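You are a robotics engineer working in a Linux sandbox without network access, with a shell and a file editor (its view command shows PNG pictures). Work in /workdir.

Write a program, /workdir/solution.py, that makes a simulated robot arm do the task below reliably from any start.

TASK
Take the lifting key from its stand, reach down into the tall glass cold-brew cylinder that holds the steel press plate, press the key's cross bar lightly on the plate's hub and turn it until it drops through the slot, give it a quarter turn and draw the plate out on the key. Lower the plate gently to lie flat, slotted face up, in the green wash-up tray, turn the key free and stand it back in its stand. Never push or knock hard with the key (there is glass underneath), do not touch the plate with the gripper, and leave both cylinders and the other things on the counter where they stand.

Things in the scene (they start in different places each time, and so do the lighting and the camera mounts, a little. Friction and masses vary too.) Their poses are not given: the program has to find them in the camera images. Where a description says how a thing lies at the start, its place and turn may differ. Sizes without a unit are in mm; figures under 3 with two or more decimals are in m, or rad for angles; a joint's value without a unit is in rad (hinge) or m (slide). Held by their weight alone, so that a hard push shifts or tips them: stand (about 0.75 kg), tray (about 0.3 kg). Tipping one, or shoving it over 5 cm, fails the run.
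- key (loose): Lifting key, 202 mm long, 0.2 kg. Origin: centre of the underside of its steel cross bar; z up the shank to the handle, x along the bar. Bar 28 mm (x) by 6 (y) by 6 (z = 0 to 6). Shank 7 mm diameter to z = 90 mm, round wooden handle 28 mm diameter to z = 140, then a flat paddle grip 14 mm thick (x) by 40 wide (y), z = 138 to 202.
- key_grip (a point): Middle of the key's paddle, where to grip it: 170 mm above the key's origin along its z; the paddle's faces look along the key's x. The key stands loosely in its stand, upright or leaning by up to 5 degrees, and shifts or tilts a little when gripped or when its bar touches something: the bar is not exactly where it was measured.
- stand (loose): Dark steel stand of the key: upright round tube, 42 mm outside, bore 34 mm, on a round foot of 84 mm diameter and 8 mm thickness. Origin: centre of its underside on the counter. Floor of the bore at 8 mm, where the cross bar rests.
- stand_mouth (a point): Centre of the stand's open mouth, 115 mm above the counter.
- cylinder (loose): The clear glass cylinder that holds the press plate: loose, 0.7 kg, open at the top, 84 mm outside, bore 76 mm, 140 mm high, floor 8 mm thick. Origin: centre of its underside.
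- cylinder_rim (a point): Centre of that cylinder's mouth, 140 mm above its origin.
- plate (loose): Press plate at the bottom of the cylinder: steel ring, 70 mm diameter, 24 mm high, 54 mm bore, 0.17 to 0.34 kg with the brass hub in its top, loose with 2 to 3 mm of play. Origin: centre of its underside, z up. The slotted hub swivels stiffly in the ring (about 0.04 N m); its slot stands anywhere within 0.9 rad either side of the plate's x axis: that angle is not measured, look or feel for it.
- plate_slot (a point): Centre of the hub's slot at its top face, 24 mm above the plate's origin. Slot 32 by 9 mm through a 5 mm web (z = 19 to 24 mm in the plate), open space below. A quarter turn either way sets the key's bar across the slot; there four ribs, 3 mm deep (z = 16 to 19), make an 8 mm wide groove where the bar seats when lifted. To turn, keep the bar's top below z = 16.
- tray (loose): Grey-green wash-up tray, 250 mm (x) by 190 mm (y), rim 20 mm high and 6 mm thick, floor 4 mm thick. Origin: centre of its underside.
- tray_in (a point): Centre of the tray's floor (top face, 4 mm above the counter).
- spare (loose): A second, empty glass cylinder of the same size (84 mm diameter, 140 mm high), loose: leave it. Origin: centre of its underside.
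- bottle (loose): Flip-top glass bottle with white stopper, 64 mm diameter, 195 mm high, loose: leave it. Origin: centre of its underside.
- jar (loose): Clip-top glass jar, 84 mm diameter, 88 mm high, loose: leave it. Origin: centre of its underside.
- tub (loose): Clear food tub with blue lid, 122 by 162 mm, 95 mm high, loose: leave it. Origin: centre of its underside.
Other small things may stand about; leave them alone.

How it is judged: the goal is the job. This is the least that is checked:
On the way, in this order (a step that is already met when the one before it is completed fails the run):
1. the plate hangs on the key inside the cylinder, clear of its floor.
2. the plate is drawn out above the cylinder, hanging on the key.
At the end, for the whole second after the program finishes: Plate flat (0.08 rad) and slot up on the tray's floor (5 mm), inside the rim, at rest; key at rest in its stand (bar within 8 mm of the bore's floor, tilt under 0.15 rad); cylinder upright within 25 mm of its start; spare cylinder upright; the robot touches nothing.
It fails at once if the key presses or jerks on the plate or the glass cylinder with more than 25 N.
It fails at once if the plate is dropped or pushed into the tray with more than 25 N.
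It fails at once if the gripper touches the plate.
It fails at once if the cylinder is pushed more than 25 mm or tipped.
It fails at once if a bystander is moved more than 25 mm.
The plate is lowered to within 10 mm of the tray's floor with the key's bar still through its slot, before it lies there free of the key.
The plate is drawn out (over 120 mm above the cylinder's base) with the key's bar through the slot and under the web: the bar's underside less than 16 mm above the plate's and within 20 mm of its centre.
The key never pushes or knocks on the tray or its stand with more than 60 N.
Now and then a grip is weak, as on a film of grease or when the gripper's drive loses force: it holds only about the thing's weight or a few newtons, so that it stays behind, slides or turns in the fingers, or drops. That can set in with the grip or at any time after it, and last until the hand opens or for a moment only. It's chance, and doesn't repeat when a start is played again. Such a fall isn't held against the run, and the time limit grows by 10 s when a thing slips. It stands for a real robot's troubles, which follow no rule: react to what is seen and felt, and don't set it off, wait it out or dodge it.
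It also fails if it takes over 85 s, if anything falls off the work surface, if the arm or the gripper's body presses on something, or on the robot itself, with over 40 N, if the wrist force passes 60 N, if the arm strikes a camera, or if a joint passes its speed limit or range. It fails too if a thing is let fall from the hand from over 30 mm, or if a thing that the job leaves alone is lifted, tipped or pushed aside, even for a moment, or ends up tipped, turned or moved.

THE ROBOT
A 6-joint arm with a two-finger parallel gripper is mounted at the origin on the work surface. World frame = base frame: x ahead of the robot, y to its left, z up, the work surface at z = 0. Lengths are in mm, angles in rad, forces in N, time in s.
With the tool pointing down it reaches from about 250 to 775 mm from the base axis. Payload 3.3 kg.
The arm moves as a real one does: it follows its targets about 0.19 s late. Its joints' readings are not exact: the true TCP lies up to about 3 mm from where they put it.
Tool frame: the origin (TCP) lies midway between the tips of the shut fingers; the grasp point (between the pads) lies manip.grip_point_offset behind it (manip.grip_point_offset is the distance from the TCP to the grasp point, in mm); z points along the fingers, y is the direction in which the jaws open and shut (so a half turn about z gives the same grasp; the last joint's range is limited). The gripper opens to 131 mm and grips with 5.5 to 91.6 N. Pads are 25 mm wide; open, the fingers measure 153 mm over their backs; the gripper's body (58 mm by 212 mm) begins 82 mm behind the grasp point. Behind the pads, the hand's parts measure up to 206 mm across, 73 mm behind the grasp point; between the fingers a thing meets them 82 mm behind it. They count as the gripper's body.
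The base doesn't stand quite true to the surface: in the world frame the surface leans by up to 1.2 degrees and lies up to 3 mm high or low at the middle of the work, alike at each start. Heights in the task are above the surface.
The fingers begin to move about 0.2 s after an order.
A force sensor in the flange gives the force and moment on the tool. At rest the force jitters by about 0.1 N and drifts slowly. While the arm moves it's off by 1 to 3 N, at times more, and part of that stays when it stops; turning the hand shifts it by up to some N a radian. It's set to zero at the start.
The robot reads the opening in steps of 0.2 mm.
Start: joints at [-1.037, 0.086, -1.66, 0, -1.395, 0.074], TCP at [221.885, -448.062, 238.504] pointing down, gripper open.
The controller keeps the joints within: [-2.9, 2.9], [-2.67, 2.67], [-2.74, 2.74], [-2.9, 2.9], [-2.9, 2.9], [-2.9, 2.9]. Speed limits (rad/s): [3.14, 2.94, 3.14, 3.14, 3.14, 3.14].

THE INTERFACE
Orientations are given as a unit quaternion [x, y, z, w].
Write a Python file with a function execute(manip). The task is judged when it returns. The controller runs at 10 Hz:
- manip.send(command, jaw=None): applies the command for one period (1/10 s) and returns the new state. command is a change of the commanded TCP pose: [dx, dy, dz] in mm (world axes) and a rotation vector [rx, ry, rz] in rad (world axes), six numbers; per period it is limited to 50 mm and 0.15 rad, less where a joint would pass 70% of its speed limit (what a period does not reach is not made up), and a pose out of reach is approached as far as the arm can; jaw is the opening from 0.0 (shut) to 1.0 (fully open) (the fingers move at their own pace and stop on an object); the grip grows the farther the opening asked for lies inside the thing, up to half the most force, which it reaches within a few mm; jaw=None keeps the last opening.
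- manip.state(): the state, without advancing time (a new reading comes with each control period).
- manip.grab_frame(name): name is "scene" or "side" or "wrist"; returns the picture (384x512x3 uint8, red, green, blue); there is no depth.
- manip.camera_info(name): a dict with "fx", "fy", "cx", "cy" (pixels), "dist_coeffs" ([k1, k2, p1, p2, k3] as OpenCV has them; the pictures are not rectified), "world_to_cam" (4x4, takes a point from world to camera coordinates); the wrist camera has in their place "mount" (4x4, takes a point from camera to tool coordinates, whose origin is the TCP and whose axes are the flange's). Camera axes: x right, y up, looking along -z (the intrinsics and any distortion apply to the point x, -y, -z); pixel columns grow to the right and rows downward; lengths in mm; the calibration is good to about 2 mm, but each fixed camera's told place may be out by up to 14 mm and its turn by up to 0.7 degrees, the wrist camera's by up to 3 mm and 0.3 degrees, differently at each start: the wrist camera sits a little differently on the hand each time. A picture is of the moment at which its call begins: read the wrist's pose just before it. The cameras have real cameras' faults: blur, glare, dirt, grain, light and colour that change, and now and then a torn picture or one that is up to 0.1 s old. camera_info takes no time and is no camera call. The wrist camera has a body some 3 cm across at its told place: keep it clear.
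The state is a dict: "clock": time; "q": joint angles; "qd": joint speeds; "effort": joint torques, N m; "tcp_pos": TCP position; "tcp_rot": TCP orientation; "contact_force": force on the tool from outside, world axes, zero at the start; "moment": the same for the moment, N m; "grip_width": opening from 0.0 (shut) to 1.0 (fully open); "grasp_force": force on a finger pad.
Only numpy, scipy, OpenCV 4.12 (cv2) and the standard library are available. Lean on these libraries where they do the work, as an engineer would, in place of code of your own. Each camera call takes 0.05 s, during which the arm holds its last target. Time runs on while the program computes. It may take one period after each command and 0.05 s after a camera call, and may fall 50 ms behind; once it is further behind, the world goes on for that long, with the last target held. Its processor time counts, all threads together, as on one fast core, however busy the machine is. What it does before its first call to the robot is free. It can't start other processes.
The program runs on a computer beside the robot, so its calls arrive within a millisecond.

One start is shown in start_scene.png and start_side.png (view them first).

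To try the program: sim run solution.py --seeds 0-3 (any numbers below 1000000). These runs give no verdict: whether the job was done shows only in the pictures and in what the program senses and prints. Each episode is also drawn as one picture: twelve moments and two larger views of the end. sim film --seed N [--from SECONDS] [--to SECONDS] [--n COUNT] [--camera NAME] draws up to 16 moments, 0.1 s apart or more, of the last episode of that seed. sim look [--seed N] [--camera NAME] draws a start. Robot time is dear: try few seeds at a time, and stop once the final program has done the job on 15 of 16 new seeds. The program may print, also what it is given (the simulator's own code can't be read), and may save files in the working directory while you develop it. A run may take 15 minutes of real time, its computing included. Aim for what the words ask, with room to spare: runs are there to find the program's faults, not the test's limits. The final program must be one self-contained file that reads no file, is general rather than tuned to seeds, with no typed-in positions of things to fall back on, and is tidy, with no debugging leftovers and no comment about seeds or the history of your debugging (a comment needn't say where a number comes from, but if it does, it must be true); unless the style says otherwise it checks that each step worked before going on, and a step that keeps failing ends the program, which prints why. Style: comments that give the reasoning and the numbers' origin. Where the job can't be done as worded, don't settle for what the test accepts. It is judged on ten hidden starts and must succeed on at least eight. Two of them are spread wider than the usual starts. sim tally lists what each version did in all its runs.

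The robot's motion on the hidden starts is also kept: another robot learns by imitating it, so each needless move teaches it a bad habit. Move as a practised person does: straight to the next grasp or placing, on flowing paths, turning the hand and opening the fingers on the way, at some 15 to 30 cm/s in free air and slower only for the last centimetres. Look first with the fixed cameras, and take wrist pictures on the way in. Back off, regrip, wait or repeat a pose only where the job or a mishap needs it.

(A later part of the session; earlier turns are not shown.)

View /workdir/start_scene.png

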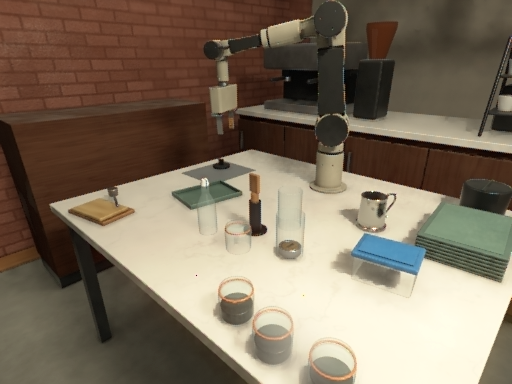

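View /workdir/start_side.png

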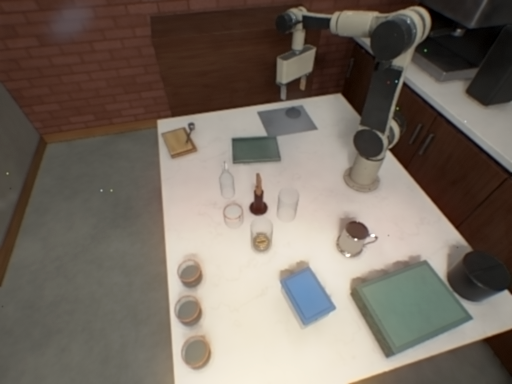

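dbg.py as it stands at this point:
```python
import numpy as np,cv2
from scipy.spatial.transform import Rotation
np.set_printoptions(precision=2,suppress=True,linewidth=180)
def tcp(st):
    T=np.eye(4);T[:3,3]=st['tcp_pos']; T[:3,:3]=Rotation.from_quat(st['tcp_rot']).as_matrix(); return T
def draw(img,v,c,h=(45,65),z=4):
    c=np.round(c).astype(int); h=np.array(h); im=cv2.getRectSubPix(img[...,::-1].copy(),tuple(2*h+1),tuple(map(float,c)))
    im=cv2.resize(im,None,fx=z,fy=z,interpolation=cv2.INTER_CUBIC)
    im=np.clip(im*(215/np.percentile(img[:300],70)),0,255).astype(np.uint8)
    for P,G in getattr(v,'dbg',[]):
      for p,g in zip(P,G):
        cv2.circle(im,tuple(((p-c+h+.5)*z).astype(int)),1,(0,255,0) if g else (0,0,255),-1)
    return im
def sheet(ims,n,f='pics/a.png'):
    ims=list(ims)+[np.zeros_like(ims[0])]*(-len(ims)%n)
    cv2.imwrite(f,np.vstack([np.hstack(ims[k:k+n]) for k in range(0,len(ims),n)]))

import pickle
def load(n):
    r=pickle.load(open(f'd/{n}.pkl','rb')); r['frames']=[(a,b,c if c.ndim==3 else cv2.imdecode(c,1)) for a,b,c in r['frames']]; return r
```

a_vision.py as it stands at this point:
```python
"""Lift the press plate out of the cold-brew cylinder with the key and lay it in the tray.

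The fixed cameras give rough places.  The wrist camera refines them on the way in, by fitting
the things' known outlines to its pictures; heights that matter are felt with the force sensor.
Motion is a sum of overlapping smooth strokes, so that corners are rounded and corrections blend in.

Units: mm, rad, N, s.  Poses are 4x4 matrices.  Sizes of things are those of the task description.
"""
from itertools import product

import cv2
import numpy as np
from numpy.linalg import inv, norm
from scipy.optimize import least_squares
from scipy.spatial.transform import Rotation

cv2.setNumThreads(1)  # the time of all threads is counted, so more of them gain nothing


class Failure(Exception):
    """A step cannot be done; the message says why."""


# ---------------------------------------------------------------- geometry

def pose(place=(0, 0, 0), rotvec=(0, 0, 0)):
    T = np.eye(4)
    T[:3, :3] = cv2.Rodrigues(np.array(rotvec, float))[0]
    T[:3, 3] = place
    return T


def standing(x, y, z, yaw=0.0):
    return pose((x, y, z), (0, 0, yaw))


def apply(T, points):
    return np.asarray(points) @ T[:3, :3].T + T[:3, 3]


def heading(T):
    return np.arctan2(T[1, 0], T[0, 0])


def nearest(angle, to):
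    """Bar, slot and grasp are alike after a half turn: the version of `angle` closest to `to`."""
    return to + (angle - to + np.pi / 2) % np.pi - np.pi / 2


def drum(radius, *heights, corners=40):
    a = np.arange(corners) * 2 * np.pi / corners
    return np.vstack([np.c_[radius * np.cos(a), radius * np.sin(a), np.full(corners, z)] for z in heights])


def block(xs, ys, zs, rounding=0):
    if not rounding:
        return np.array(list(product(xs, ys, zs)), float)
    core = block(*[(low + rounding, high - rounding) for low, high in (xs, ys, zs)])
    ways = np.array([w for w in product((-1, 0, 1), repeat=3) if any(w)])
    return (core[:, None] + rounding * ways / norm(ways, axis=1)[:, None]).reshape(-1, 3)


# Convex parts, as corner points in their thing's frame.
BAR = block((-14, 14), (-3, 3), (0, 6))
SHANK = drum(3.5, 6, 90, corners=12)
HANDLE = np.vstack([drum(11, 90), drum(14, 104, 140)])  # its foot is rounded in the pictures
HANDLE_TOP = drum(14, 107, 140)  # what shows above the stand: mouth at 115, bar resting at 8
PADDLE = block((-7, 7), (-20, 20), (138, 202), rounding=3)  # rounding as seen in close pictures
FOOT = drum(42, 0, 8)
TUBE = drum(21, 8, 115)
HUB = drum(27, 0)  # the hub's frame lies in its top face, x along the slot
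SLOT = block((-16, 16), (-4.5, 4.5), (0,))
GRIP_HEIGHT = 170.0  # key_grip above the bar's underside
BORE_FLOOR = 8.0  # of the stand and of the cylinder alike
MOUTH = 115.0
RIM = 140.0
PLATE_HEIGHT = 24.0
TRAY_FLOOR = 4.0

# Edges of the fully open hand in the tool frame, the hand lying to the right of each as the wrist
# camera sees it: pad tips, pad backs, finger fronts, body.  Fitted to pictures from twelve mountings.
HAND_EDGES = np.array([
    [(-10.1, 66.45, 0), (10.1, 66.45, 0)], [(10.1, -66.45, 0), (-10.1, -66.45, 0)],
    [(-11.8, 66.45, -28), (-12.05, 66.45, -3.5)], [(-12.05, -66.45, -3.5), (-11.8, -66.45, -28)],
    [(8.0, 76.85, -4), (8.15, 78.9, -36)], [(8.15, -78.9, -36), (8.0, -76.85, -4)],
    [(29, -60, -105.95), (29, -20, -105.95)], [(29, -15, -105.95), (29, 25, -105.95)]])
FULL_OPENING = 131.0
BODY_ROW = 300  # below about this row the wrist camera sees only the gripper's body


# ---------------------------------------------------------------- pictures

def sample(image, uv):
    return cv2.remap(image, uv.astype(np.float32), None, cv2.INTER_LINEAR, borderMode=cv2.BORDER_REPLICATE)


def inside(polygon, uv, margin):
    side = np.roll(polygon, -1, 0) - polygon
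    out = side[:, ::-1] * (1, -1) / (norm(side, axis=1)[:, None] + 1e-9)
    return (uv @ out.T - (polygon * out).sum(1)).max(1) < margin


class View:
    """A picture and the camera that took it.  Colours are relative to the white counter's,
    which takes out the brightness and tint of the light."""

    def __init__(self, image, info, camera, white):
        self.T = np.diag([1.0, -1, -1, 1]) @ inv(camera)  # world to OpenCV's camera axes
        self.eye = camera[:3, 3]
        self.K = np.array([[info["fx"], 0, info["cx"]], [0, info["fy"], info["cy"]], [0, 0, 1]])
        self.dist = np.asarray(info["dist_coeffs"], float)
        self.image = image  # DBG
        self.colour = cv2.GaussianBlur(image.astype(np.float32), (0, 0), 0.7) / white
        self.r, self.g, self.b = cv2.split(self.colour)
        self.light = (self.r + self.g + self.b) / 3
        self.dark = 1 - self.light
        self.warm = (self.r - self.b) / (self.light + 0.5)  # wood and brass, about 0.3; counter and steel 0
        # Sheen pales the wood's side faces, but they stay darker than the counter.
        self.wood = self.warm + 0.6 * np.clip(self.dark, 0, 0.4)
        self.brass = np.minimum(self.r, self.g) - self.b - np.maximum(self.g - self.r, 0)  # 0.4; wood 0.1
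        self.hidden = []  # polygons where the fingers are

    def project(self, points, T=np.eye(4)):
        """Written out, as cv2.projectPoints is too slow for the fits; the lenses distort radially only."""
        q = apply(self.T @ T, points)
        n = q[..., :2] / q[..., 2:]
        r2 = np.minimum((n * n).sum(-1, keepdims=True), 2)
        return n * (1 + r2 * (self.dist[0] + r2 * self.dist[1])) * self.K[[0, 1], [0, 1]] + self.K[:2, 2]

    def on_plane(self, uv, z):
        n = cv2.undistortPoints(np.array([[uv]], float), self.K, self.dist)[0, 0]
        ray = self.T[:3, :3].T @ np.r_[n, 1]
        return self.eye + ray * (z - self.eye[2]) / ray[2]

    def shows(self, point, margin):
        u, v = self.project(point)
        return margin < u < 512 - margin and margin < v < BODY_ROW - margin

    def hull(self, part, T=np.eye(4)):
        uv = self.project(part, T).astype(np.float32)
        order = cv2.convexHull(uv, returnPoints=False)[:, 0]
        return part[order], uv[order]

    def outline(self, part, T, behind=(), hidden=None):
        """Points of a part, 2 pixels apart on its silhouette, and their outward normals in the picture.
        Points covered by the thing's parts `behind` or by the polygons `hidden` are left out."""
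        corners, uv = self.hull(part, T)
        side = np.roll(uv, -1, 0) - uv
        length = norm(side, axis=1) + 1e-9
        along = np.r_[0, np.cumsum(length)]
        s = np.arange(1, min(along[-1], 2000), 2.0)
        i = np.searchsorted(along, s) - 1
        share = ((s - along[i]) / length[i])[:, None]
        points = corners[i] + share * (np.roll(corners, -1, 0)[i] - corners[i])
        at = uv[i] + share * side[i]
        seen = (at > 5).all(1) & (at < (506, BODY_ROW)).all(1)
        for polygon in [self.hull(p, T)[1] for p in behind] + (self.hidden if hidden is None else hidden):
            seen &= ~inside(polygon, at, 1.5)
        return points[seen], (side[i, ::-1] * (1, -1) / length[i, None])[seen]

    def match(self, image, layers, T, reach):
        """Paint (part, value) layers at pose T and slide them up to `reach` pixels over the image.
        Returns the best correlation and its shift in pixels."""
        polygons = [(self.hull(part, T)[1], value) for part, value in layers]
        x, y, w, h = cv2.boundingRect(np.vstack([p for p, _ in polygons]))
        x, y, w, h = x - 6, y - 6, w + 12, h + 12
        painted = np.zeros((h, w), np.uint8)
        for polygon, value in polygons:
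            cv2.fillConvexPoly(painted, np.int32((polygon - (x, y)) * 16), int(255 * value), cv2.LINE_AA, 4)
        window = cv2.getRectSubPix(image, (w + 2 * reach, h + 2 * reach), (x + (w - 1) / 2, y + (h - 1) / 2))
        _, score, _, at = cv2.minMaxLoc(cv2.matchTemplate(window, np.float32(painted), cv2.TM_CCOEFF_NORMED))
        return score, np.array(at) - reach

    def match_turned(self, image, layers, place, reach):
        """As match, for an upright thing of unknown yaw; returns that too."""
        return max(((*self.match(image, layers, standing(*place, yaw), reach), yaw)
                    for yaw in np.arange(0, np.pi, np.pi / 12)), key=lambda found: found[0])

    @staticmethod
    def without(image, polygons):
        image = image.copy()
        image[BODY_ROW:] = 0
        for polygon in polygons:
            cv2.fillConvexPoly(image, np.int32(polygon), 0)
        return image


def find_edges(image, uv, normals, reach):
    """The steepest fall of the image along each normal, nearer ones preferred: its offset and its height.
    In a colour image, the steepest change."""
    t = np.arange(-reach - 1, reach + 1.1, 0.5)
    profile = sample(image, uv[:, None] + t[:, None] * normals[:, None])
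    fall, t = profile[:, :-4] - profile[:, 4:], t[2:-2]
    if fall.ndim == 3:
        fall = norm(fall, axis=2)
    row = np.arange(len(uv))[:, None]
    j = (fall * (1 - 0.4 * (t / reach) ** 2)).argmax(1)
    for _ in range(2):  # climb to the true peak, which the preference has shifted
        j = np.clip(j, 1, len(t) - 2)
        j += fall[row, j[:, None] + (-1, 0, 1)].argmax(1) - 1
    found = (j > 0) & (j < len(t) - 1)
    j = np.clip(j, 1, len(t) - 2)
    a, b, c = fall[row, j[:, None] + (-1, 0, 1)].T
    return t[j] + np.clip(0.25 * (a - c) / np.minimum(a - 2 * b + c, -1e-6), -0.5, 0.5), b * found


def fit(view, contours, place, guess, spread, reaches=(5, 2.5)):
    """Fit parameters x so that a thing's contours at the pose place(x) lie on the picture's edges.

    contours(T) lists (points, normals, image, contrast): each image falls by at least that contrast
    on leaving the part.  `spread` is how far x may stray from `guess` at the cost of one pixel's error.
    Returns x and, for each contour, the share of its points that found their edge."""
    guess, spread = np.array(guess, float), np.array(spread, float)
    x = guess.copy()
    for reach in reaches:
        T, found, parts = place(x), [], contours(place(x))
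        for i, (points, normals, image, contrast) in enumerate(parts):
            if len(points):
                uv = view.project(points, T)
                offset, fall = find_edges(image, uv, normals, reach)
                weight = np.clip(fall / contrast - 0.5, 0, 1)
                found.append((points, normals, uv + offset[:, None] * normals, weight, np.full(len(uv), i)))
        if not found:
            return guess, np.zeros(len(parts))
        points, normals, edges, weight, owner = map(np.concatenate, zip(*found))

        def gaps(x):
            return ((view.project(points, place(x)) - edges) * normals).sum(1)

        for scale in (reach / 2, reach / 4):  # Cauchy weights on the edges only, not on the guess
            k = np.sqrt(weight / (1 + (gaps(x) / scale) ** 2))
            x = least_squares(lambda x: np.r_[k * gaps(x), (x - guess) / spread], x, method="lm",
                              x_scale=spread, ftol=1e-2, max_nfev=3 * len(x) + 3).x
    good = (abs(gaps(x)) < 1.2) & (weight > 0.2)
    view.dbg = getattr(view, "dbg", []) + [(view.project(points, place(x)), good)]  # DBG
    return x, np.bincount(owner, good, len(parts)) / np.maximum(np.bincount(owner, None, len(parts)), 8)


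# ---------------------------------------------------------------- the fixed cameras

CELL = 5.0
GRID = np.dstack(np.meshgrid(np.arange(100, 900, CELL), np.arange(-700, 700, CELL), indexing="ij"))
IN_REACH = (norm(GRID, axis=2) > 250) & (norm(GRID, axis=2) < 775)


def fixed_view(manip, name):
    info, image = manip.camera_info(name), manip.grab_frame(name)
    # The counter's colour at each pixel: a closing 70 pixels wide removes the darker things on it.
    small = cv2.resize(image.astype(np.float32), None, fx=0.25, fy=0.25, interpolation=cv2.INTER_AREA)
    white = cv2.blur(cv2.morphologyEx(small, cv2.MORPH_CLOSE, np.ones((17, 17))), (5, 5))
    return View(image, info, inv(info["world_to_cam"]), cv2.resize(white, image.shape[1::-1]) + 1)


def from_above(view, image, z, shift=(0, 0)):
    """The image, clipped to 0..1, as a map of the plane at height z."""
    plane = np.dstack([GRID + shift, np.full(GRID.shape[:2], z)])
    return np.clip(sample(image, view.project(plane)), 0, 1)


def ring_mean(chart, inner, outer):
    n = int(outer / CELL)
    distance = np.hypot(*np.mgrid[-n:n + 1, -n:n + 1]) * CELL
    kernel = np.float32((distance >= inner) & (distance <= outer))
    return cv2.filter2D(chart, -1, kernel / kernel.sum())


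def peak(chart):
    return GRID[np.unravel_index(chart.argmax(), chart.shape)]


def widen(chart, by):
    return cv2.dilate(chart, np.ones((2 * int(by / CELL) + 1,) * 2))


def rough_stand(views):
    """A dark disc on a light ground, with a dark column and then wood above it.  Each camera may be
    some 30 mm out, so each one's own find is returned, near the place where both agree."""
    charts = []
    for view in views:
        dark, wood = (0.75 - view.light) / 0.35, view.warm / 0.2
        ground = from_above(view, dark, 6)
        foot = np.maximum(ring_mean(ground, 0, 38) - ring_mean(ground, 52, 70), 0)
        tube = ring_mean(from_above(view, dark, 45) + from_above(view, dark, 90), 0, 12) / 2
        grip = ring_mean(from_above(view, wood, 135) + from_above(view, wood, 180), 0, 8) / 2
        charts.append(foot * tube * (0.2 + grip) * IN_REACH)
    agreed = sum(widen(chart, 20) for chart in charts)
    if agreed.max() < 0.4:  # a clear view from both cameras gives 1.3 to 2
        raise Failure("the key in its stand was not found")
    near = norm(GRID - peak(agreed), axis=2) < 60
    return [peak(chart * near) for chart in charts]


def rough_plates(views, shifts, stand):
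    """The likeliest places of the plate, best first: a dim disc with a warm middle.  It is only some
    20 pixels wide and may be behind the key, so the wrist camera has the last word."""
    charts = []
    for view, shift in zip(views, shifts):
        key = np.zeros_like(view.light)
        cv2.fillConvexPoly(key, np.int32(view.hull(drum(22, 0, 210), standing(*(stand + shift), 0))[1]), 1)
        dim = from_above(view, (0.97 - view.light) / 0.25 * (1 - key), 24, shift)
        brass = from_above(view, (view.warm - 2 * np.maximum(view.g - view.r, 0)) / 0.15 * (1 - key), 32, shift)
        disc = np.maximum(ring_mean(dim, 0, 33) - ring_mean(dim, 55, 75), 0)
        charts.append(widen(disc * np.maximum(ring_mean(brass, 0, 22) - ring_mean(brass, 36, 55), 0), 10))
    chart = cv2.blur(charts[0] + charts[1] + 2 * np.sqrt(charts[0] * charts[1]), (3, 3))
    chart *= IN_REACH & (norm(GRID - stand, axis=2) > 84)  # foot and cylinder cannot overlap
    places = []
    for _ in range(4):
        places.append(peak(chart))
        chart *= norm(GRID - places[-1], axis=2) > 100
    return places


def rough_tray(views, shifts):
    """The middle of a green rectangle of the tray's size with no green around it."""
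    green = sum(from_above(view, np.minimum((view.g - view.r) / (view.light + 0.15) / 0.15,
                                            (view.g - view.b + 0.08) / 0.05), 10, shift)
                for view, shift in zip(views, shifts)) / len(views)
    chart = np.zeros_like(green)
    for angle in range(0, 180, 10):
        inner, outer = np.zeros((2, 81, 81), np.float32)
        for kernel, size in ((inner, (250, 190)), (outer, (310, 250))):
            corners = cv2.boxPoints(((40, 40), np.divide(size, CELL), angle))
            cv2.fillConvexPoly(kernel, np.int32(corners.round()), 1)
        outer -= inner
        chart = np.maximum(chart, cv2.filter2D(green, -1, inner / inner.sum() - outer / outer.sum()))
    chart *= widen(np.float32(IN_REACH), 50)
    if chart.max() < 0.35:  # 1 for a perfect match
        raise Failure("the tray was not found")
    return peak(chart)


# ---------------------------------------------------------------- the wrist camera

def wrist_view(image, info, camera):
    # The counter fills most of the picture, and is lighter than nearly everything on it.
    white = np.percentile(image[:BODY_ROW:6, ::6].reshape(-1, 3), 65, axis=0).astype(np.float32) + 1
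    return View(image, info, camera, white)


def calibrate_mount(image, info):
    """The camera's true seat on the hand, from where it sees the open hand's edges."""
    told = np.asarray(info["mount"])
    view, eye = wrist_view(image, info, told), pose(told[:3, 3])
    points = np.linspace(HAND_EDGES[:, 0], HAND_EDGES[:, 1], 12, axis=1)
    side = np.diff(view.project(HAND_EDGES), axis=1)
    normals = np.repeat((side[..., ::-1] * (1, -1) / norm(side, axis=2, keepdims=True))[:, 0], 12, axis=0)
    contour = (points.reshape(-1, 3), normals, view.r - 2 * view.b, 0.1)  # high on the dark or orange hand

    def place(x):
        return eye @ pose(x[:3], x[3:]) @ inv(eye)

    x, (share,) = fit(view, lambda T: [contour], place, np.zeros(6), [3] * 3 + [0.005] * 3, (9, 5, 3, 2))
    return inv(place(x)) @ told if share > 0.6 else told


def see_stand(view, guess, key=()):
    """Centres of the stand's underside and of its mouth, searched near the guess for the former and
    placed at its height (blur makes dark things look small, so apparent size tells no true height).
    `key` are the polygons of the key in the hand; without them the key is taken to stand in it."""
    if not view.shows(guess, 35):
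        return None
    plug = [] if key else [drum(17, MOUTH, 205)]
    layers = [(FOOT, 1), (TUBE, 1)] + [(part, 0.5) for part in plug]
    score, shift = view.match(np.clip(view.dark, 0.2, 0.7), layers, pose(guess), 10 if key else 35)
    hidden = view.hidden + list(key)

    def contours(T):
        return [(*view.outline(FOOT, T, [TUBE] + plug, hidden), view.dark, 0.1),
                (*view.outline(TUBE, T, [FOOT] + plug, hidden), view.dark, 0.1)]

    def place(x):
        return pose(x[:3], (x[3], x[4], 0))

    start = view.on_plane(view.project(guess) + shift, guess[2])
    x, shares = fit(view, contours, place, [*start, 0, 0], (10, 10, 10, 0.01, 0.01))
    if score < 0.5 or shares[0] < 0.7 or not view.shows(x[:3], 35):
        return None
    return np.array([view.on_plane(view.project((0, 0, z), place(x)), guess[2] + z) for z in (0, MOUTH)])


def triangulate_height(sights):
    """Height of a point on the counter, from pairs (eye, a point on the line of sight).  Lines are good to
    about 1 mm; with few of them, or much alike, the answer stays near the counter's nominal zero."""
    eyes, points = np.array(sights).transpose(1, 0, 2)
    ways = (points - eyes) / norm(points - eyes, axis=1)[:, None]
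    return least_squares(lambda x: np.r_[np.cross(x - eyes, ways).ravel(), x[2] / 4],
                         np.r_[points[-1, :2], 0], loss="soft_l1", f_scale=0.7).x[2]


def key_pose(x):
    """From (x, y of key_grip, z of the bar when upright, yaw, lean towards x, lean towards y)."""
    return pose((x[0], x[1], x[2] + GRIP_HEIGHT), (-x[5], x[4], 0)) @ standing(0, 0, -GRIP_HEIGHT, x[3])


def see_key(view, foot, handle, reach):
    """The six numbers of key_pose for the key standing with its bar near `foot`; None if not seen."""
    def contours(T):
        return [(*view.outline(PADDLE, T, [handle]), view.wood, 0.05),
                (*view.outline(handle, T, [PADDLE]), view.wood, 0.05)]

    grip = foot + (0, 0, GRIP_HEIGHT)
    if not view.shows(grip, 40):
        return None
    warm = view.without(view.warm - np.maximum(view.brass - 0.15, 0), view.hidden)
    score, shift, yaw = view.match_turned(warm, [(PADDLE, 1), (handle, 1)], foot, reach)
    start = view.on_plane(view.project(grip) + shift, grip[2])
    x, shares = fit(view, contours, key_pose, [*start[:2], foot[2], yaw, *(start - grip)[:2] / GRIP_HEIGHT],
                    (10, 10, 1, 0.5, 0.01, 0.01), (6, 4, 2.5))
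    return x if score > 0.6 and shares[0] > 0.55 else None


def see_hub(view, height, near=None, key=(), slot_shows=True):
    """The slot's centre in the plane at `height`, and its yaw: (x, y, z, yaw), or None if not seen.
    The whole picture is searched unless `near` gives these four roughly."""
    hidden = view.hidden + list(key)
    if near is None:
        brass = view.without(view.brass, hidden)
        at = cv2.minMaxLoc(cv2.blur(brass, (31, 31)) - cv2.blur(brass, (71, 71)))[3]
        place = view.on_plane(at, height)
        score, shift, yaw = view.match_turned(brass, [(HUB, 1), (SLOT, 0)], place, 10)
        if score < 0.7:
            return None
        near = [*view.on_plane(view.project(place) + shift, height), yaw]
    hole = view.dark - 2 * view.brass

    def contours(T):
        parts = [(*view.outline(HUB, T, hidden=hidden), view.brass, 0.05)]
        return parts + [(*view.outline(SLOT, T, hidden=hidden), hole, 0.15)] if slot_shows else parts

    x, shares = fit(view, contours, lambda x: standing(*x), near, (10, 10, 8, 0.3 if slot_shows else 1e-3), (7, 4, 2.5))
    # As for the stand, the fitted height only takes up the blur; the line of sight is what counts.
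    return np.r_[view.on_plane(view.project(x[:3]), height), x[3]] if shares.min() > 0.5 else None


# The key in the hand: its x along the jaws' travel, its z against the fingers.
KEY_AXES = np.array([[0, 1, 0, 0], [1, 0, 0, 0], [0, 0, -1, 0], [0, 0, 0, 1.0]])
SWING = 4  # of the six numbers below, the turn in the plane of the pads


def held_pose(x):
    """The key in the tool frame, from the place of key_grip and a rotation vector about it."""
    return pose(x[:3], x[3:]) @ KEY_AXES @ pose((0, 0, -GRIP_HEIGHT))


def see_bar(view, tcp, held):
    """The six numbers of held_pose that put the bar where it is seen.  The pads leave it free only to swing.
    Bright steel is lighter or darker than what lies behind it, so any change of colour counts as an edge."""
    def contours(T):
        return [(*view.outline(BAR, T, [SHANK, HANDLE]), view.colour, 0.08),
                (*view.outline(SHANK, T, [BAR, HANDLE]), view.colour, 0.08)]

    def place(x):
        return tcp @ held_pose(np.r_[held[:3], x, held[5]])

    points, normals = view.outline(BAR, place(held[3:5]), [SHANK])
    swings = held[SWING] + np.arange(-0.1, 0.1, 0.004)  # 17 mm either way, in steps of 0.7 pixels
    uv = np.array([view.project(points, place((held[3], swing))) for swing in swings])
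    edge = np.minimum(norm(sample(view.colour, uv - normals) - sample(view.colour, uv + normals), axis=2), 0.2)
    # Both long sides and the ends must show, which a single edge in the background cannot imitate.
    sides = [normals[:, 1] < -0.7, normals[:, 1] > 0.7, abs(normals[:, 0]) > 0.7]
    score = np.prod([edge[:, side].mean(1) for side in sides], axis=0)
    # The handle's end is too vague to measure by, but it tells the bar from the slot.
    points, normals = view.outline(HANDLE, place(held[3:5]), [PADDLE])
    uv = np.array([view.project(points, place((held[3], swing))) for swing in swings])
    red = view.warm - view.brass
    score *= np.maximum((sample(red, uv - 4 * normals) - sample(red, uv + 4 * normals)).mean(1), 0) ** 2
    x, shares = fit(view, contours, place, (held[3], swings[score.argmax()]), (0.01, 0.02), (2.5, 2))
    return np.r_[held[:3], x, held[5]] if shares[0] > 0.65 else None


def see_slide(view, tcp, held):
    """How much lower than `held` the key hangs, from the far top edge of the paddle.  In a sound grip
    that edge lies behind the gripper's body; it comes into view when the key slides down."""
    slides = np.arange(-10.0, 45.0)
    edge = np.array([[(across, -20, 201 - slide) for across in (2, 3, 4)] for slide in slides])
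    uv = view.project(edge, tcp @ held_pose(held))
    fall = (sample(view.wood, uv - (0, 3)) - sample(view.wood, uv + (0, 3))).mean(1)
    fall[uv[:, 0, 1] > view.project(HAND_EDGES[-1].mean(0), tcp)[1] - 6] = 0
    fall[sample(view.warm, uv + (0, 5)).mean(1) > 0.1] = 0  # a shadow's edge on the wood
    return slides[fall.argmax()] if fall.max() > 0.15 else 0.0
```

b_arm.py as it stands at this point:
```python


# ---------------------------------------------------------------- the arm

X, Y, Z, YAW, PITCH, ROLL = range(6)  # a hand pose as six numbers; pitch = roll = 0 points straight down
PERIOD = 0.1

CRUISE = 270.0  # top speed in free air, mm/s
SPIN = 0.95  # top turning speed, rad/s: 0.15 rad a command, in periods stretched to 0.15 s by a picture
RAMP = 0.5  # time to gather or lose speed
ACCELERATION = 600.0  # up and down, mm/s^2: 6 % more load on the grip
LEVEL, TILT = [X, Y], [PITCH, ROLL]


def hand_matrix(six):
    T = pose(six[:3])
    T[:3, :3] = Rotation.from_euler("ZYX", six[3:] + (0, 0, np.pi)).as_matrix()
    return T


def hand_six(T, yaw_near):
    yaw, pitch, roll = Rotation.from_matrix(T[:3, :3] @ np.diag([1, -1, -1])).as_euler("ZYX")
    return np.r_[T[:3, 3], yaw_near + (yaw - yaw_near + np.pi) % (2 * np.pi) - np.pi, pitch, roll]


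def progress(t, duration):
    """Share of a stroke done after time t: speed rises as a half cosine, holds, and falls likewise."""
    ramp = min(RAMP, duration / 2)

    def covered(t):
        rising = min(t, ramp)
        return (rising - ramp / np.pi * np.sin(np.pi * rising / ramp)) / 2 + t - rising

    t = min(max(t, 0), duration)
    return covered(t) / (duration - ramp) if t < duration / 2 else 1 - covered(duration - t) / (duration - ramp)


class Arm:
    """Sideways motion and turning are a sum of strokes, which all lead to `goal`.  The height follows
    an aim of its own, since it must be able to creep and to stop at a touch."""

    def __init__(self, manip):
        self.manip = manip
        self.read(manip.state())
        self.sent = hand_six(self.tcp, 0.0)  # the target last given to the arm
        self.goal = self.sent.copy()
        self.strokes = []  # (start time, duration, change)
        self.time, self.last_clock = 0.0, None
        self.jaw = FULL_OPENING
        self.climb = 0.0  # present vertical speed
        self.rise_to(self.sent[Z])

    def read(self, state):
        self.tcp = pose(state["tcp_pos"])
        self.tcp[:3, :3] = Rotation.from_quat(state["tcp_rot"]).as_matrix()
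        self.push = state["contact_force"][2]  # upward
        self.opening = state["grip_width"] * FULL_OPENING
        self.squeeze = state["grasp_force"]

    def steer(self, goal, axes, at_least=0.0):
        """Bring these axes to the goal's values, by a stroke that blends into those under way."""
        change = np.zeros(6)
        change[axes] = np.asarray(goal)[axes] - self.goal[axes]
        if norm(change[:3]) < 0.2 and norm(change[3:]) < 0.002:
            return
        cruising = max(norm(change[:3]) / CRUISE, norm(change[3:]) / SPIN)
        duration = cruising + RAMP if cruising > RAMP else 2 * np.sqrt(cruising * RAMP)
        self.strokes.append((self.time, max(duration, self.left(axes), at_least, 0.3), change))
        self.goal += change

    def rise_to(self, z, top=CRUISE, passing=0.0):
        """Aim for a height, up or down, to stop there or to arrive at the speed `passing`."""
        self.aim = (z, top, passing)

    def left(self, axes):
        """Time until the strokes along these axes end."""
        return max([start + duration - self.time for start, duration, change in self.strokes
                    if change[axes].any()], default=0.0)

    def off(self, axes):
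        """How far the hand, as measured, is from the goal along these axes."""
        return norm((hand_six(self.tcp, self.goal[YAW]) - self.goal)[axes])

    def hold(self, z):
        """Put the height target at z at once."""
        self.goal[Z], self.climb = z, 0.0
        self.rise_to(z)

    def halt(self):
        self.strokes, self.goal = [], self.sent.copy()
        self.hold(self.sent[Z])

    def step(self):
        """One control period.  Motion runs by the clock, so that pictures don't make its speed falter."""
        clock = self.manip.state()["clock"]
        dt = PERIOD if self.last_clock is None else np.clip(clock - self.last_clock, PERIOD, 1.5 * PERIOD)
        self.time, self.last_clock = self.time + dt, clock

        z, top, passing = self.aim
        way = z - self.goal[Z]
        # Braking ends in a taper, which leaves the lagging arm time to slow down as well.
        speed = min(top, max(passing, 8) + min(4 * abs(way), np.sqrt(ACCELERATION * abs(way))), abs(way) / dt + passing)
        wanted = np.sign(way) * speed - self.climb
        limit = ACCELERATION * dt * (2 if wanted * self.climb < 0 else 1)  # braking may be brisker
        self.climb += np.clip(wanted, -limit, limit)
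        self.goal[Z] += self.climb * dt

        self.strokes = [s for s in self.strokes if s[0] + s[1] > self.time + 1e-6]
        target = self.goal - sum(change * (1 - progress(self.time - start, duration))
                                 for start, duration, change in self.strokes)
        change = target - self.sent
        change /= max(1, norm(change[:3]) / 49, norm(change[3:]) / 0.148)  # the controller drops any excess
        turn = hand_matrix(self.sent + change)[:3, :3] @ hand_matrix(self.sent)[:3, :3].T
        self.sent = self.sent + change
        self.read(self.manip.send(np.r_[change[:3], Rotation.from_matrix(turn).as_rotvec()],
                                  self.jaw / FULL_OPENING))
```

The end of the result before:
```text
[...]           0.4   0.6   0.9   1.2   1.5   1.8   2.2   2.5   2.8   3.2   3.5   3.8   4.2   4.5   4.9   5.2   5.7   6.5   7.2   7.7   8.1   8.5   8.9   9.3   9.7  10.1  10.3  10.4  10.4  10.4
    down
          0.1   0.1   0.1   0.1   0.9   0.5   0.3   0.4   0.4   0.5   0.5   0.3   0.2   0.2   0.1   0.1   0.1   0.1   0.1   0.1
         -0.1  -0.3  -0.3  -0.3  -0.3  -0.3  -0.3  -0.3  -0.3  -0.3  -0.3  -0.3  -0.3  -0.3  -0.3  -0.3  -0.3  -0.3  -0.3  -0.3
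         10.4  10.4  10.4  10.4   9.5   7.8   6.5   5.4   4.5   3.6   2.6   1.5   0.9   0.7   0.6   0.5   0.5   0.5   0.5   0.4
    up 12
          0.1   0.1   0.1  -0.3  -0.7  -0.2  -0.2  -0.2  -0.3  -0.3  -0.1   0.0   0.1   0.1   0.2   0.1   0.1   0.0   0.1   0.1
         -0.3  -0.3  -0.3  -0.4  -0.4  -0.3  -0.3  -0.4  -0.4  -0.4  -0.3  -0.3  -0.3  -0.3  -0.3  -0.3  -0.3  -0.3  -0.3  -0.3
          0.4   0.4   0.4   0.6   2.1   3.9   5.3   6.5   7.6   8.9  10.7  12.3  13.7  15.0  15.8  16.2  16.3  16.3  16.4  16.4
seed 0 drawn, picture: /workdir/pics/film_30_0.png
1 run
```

```bash
cd /workdir; cat > t11.py <<'E'
from a_vision import *
from dbg import *
print([pickle.load(open(f'd/s{i}.pkl','rb'))['s']['tcp_pos'] for i in range(5)])
ims=[]
for f,i,t0,t1,hd,near in (('h4',4,7.8,10.6,[0,0,-10.7,0,-.0045,0],[502.6,73,33.3,2.05]),('h4',4,15.9,19.3,[0,0,-10.7,0,-.0045,0],[502.6,73,33.3,2.05]),('g0',0,14.1,18.3,[0,-.5,-11,0,-.015,0],[495.6,114.3,28,1.57]),('g5',5,15.5,19,[0,0,-11,0,-.021,0],[423,94,28,-.05])):
    d=pickle.load(open(f'd/s{i}.pkl','rb'));mt=calibrate_mount(d['wrist'][1],d['wrist_i'])
    r=load(f); hd=np.array(hd,float)
    for k,(n,s,im) in enumerate(r['frames']):
        if n!='wrist' or not t0<s['clock']<t1: continue
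        T=tcp(s); v=wrist_view(im,d['wrist_i'],T@mt); K=T@held_pose(hd)
        P=[v.hull(p,K)[1] for p in [SHANK,HANDLE,PADDLE]+[BAR]*int(K[2,3]>near[2]-3)]
        a=see_hub(v,near[2],near,P,False); v.dbg=[]; b=see_hub(v,near[2],near,P,True)
        print(f,'%.2f'%s['clock'],'%.1f w%.2f'%(K[2,3]-near[2],s['qd'][5]),a,None if b is None else np.r_[b[:2],b[3]*57.3],None if b is None else 'in tool '+str((T[:3,:3].T@(b[:3]-K[:3,3]))[:2]))
        if f=='h4' and (10<s['clock']<11 or 18.3<s['clock']):
            P_,n_=v.outline(BAR,K); v.dbg.append((v.project(P_,K),np.zeros(len(P_),bool))); ims.append(draw(im,v,(272,180),(30,30),9))
sheet(ims,3)
E
python3 t11.py
```

View /workdir/pics/a.png

```text
[array([ 221.8 , -447.85,  238.08]), array([ 221.8 , -447.85,  238.07]), array([ 221.81, -447.85,  238.07]), array([ 221.81, -447.85,  238.07]), array([ 221.81, -447.85,  238.07])]
h4 7.93 178.4 w-0.93 [501.71  74.92  33.3    2.05] [502.14  74.77 117.15] in tool [-16.05   9.21]
h4 8.08 169.1 w-0.95 [502.24  74.24  33.3    2.05] [502.32  74.16 118.07] in tool [-5.44  0.61]
h4 8.23 148.3 w-0.95 [502.15  73.81  33.3    2.05] [502.27  73.73 118.26] in tool [-1.29 -1.7 ]
h4 8.38 120.5 w-0.91 [501.82  73.43  33.3    2.05] [502.05  73.42 118.05] in tool [ 0.51 -2.21]
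h4 8.53 91.7 w-0.73 [501.55  72.92  33.3    2.05] [501.98  73.04 117.92] in tool [ 1.09 -1.87]
h4 8.68 64.4 w-0.40 [502.14  73.23  33.3    2.05] [502.21  73.16 117.7 ] in tool [ 0.45 -1.74]
h4 8.83 38.5 w-0.14 [502.55  73.01  33.3    2.05] [502.3   72.88 119.18] in tool [ 0.99 -1.45]
h4 8.98 21.7 w-0.04 [502.56  73.12  33.3    2.05] [502.31  72.96 117.94] in tool [ 0.44 -1.45]
h4 10.43 0.0 w-0.00 [502.6   73.09  33.3    2.05] [502.49  73.01 116.62] in tool [-0.71 -0.44]
h4 16.03 -11.2 w0.00 [502.87  73.82  33.3    2.05] [502.69  73.64 116.11] in tool [1.1  1.21]
h4 16.18 -13.7 w0.00 [502.7   73.73  33.3    2.05] [502.71  73.63 116.33] in tool [1.34 1.28]
h4 16.33 -16.0 w-0.03 [502.64  73.57  33.3    2.05] [502.67  73.52 116.51] in tool [1.31 1.39]
h4 16.48 -17.8 w-0.20 [502.76  73.8   33.3    2.05] [502.77  73.69 117.23] in tool [0.93 1.15]
h4 16.63 -19.1 w-0.52 [502.61  73.67  33.3    2.05] [502.62  73.59 116.74] in tool [0.86 1.23]
h4 16.78 -19.6 w-0.79 [502.83  73.79  33.3    2.05] [502.67  73.56 117.66] in tool [0.96 1.35]
h4 16.93 -19.8 w-0.92 [502.56  73.23  33.3    2.05] [502.53  73.17 117.25] in tool [0.48 1.61]
h4 17.08 -19.9 w-0.97 [502.61  73.02  33.3    2.05] [502.53  73.01 114.87] in tool [0.2 1.7]
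h4 17.23 -20.1 w-0.98 [502.74  73.13  33.3    2.05] [502.59  73.07 115.61] in tool [0.11 1.7 ]
h4 17.38 -20.3 w-0.99 [502.75  72.81  33.3    2.05] [502.74  72.76 116.09] in tool [-0.11  1.78]
h4 17.53 -20.4 w-0.98 [502.83  72.73  33.3    2.05] [502.83  72.7  117.11] in tool [0.01 1.63]
h4 17.68 -20.7 w-0.96 [502.96  72.71  33.3    2.05] [502.97  72.64 117.26] in tool [-0.22  1.79]
h4 17.83 -21.0 w-0.95 [502.88  72.47  33.3    2.05] [502.98  72.4  116.74] in tool [-0.59  1.81]
h4 17.98 -21.1 w-0.93 [502.93  72.21  33.3    2.05] [503.07  72.17 117.02] in tool [-0.86  1.35]
h4 18.13 -21.1 w-0.81 [502.9   72.07  33.3    2.05] [503.01  72.01 116.43] in tool [-1.01  0.71]
h4 18.28 -21.1 w-0.52 [503.    72.17  33.3    2.05] [503.07  72.06 115.97] in tool [-0.87  0.33]
h4 18.43 -21.1 w-0.22 [503.06  72.12  33.3    2.05] [503.16  72.02 115.81] in tool [-0.84  0.16]
h4 18.58 -19.9 w-0.06 [503.05  72.33  33.3    2.05] [503.16  72.22 115.63] in tool [-0.77  0.18]
h4 18.73 -19.0 w-0.02 [502.88  72.46  33.3    2.05] [502.88  72.33 113.96] in tool [ 0.01 -0.25]
h4 18.88 -17.5 w-0.00 [502.93  72.34  33.3    2.05] [502.92  72.18 115.01] in tool [-0.06  0.17]
h4 19.03 -15.6 w-0.00 [502.97  72.5   33.3    2.05] [503.07  72.38 116.63] in tool [-0.01  0.69]
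h4 19.18 -12.4 w-0.00 [503.02  72.09  33.3    2.05] [503.09  71.98 115.47] in tool [-0.5   0.66]
g0 14.25 90.4 w-0.00 [494.88 113.64  28.     1.57] [495.15 113.75  90.48] in tool [1.54 0.38]
g0 14.40 68.6 w-0.00 [494.48 113.5   28.     1.57] [494.95 113.78  90.71] in tool [1.02 0.11]
g0 14.55 46.0 w0.00 [494.56 113.42  28.     1.57] [494.72 113.48  89.43] in tool [0.99 0.31]
g0 14.70 26.6 w-0.00 [494.87 113.61  28.     1.57] [494.81 113.46  90.13] in tool [1.42 0.49]
g0 14.85 15.2 w0.00 [495.06 113.74  28.     1.57] [494.98 113.63  91.28] in tool [1.83 0.49]
g0 15.30 10.4 w0.00 [495.19 114.01  28.     1.57] [495.07 113.85  91.2 ] in tool [ 1.46 -0.09]
g0 18.05 -0.2 w0.00 [495.26 113.64  28.     1.57] [495.19 113.57  94.19] in tool [ 0.76 -0.04]
g5 15.60 68.1 w-0.00 [426.32  92.35  28.    -0.05] [426.12  92.61  -4.14] in tool [2.24 0.98]
g5 15.75 45.8 w0.00 [426.17  92.34  28.    -0.05] [426.13  92.45  -4.21] in tool [2.06 1.14]
g5 15.90 26.6 w-0.00 [425.83  92.42  28.    -0.05] [425.8   92.5   -3.74] in tool [2.01 1.25]
g5 16.05 15.1 w0.00 [425.79  92.59  28.    -0.05] [425.71  92.57  -3.3 ] in tool [2.04 1.32]
g5 16.50 10.1 w-0.00 [425.81  92.57  28.    -0.05] [425.73  92.6   -2.74] in tool [2.2  0.75]
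g5 18.95 1.2 w-0.00 [425.49  92.61  28.    -0.05] [425.47  92.61  -1.84] in tool [2.48 0.23]
```

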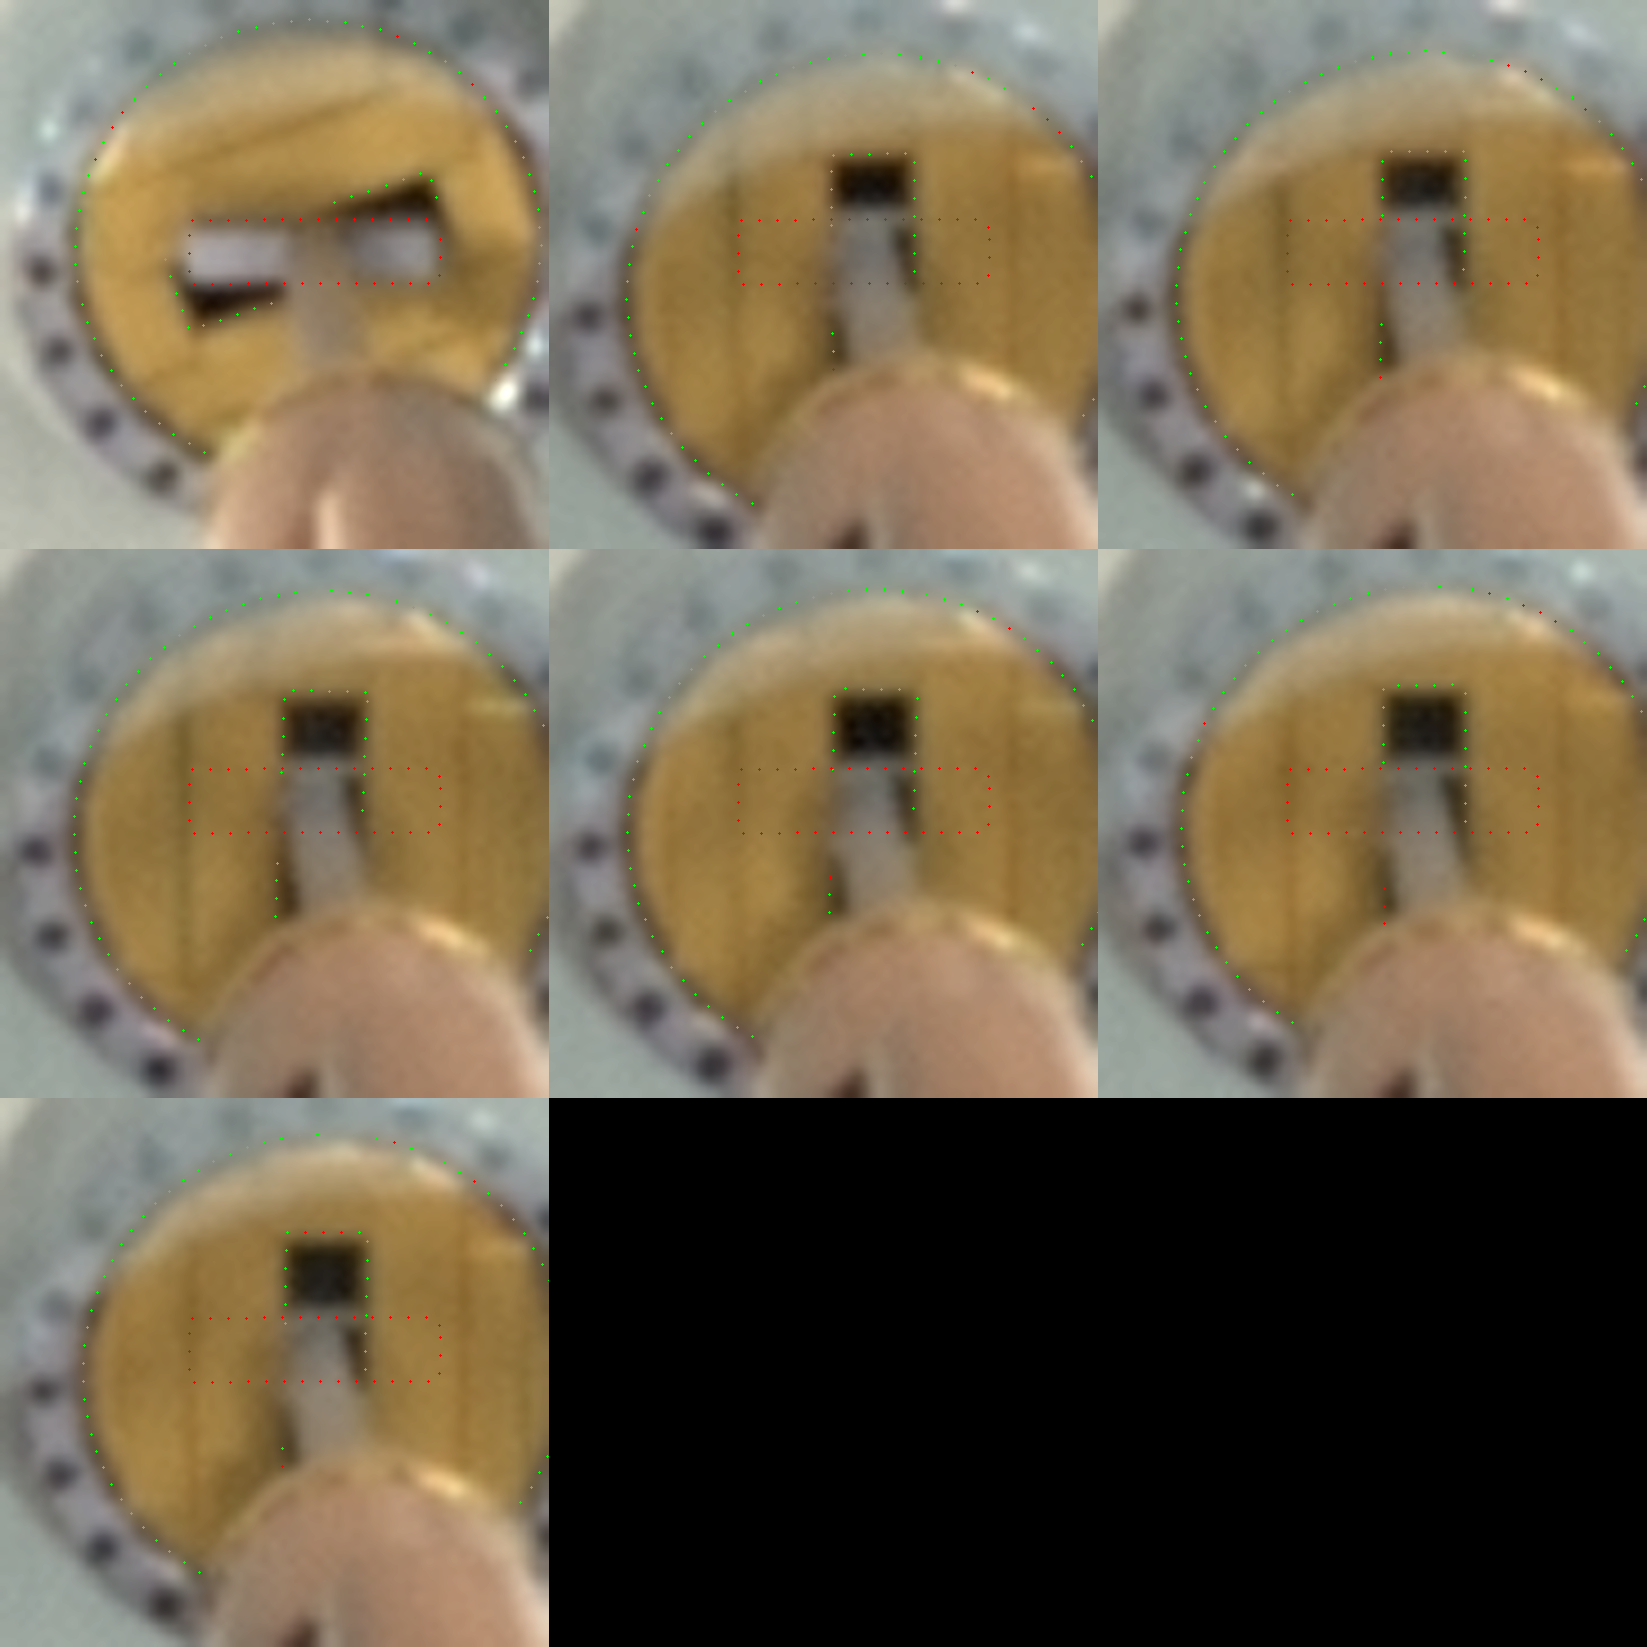

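```bash
cd /workdir; cat > t12.py <<'E'
from a_vision import *
from dbg import *
for i,st in {0:(607,128),2:(423,-92),4:(667,89),5:(457,222),8:(525,288),10:(505,171)}.items():
    d=pickle.load(open(f'd/s{i}.pkl','rb'));mt=calibrate_mount(d['wrist'][1],d['wrist_i'])
    r=load(f'f{i}'); o=[]
    for gam in (1,1.5,2.2):
        n,s,im=r['frames'][-1]; v=wrist_view(im,d['wrist_i'],tcp(s)@mt); H=see_hub(v,32)
        L=cv2.GaussianBlur(((im/np.percentile(im[:300].reshape(-1,3),65,0))**gam).mean(2).astype(np.float32),(0,0),.7)
        T=standing(*H); P,nn=v.outline(SLOT,T); uv=v.project(P,T); t,g=find_edges(-L,uv,nn,2.5)
        o.append(np.median(t))
    print(i,np.array(o))
r=load('h4'); d=pickle.load(open('d/s4.pkl','rb'));mt=calibrate_mount(d['wrist'][1],d['wrist_i'])
for n,s,im in r['frames']:
    if n=='wrist' and 17.6<s['clock']<19.1:
        T=tcp(s); v=wrist_view(im,d['wrist_i'],T@mt); K=T@held_pose(np.array([0,0,-10.7,0,-.0045,0]))
        uv=v.project(np.array([[x,3,0] for x in(-2,-1,0,1,2)]),K); 
        print('%.2f'%s['clock'],(sample(v.light,uv[:,None]+np.arange(-12,5)[:,None]*(0,1)).mean(0)*100).round().astype(int))
E
python3 t12.py
```

```text
0 [-0.44 -0.27  0.01]
2 [-0.51 -0.38 -0.19]
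4 [-0.34 -0.14  0.06]
5 [-0.23  0.01  0.18]
8 [-0.6  -0.38 -0.16]
10 [-0.37 -0.27 -0.06]
17.68 [74 71 68 64 59 54 48 42 36 32 33 40 47 49 48 48 48]
17.83 [73 70 68 63 56 46 35 26 20 19 26 38 47 49 49 49 49]
17.98 [70 67 65 60 52 40 27 18 14 14 22 36 47 51 50 49 49]
18.13 [69 67 64 60 52 40 25 15 12 13 22 36 47 50 50 49 49]
18.28 [68 67 64 59 51 39 24 15 11 13 22 36 48 51 50 50 50]
18.43 [68 66 63 58 50 38 23 14 12 14 23 37 47 51 51 50 50]
18.58 [66 64 60 55 48 36 24 19 18 20 26 38 47 50 50 49 50]
18.73 [64 60 55 49 39 27 20 18 18 19 26 38 47 50 49 49 50]
18.88 [61 57 53 45 32 20 13 11 12 14 22 34 44 47 47 47 48]
19.03 [59 56 52 43 30 20 17 16 17 19 25 35 43 46 46 46 48]
```

```bash
cd /workdir; python3 - <<'E'
s=open('a_vision.py').read()
s=s.replace('''def see_slide(''','''def see_bar_through_slot(view, tcp, held):
    """As see_bar, from the piece of the bar's near edge that shows against the dark when it lies across the slot."""
    def place(x):
        return tcp @ held_pose(np.r_[held[:SWING], x, held[5]])

    edge = np.array([(along, 3, 0) for along in np.linspace(-2.5, 2.5, 8)])
    linear = view.light ** 2.2  # blur is even-handed only without the picture's gamma
    x, (share,) = fit(view, lambda T: [(edge, np.tile((0.0, -1.0), (8, 1)), linear, 0.02)],
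                      place, [held[SWING]], [0.05], (3, 2))
    return np.r_[held[:SWING], x, held[5]] if share > 0.7 else None


def see_hanging(view, key, polygons):
    """The tilt of a plate hanging on the key at pose `key`, positive with the camera's side up, and the hub's
    distance in pixels from where it hangs when the bar is seated.  None if there is no hub about there."""
    def place(x):
        return key @ pose((x[0], x[1], 6 + x[2]), (x[3], 0, 0)) @ pose((0, 0, 5))  # pivots on the bar's top

    def contours(T):
        return [(*view.outline(HUB, T, hidden=view.hidden + polygons), view.brass, 0.05)]

    best = (0.0, None)
    for tilt in (0, 0.4, -0.4, 0.8, -0.8):
        x, (share,) = fit(view, contours, place, (0, -4 * tilt, 0, tilt), (2, 2, 4, 0.15), (4, 2.5))
        if share > best[0] + 0.05:
            best = (share, x)
        if share > 0.85:
            break
    share, x = best
    if share < 0.6:
        return None
    return x[3], norm(view.project((0, 0, 0), place(x)) - view.project((0, 0, 11), key))


def see_slide(''')
open('a_vision.py','w').write(s)

s=open('b_arm.py').read()
s=s.replace('''  # the target last given to the arm
''','''  # the target last given to the arm
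        self.sent[Z] += 0.43  # the first reading lies this far below the stated start, in every start tried
''')
open('b_arm.py','w').write(s)
E
cat > t13.py <<'E'
from a_vision import *
from dbg import *
import time
r=load('h4'); d=pickle.load(open('d/s4.pkl','rb'));mt=calibrate_mount(d['wrist'][1],d['wrist_i'])
for n,s,im in r['frames']:
    if n=='wrist' and 17.6<s['clock']<20.5:
        T=tcp(s); v=wrist_view(im,d['wrist_i'],T@mt); h=np.array([0,0,-10.7,0,-.0045,0]);K=T@held_pose(h)
        b=see_bar_through_slot(v,T,h); t=time.time()
        print('%.2f %.1f'%(s['clock'],K[2,3]-9.3),None if b is None else held_pose(b)[:3,3]-held_pose(h)[:3,3],see_hanging(v,K,[v.hull(p,K)[1] for p in [SHANK,HANDLE,PADDLE]]),'%.3f'%(time.time()-t))
E
python3 t13.py
```

```text
17.68 3.3 [0.83 0.   0.  ] (np.float64(-0.04732203782790788), np.float64(3.4303465094994565)) 0.013
17.83 3.0 [1.01 0.   0.  ] (np.float64(-0.06488597665856245), np.float64(3.763963056922839)) 0.012
17.98 2.9 [0.94 0.   0.  ] (np.float64(-0.040702299569080676), np.float64(3.709378970378667)) 0.012
18.13 2.9 [0.99 0.   0.  ] (np.float64(0.008849523285883941), np.float64(3.4784647253604124)) 0.012
18.28 2.9 [0.97 0.   0.  ] (np.float64(0.021365525314310515), np.float64(3.260927608769775)) 0.012
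18.43 2.9 [0.98 0.   0.  ] (np.float64(0.01968380482698933), np.float64(3.197419295484301)) 0.012
18.58 4.1 [1.01 0.   0.  ] (np.float64(0.010038004093685904), np.float64(2.8723178464417694)) 0.011
18.73 5.0 [1.03 0.   0.  ] (np.float64(-0.04489366928988136), np.float64(1.8355622991052918)) 0.011
18.88 6.5 [0.91 0.   0.  ] (np.float64(-0.02776998702488171), np.float64(1.6556997095005477)) 0.011
19.03 8.4 [0.98 0.   0.  ] (np.float64(-0.035820797190079884), np.float64(1.4199008443804337)) 0.011
19.18 11.6 [0.95 0.   0.  ] (np.float64(-0.04080210705556721), np.float64(1.1121098749675675)) 0.011
19.33 15.8 [0.95 0.   0.  ] (np.float64(0.04983211801611783), np.float64(1.7112269241651519)) 0.012
19.48 25.3 None (np.float64(0.4299976076346252), np.float64(4.406580983544838)) 0.020
19.63 37.4 None (np.float64(0.8367519490016156), np.float64(5.979790525390677)) 0.045
19.78 49.3 None (np.float64(0.8226269171337283), np.float64(5.96339480016603)) 0.042
19.93 61.1 None (np.float64(0.8251744903396208), np.float64(5.912488497104162)) 0.041
20.08 73.1 None (np.float64(0.828523141711544), np.float64(5.900821056033107)) 0.042
20.23 85.1 None (np.float64(0.8328671494941758), np.float64(5.860056087793373)) 0.041
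20.38 97.1 None (np.float64(0.8325738381560784), np.float64(5.824889577459575)) 0.040
```

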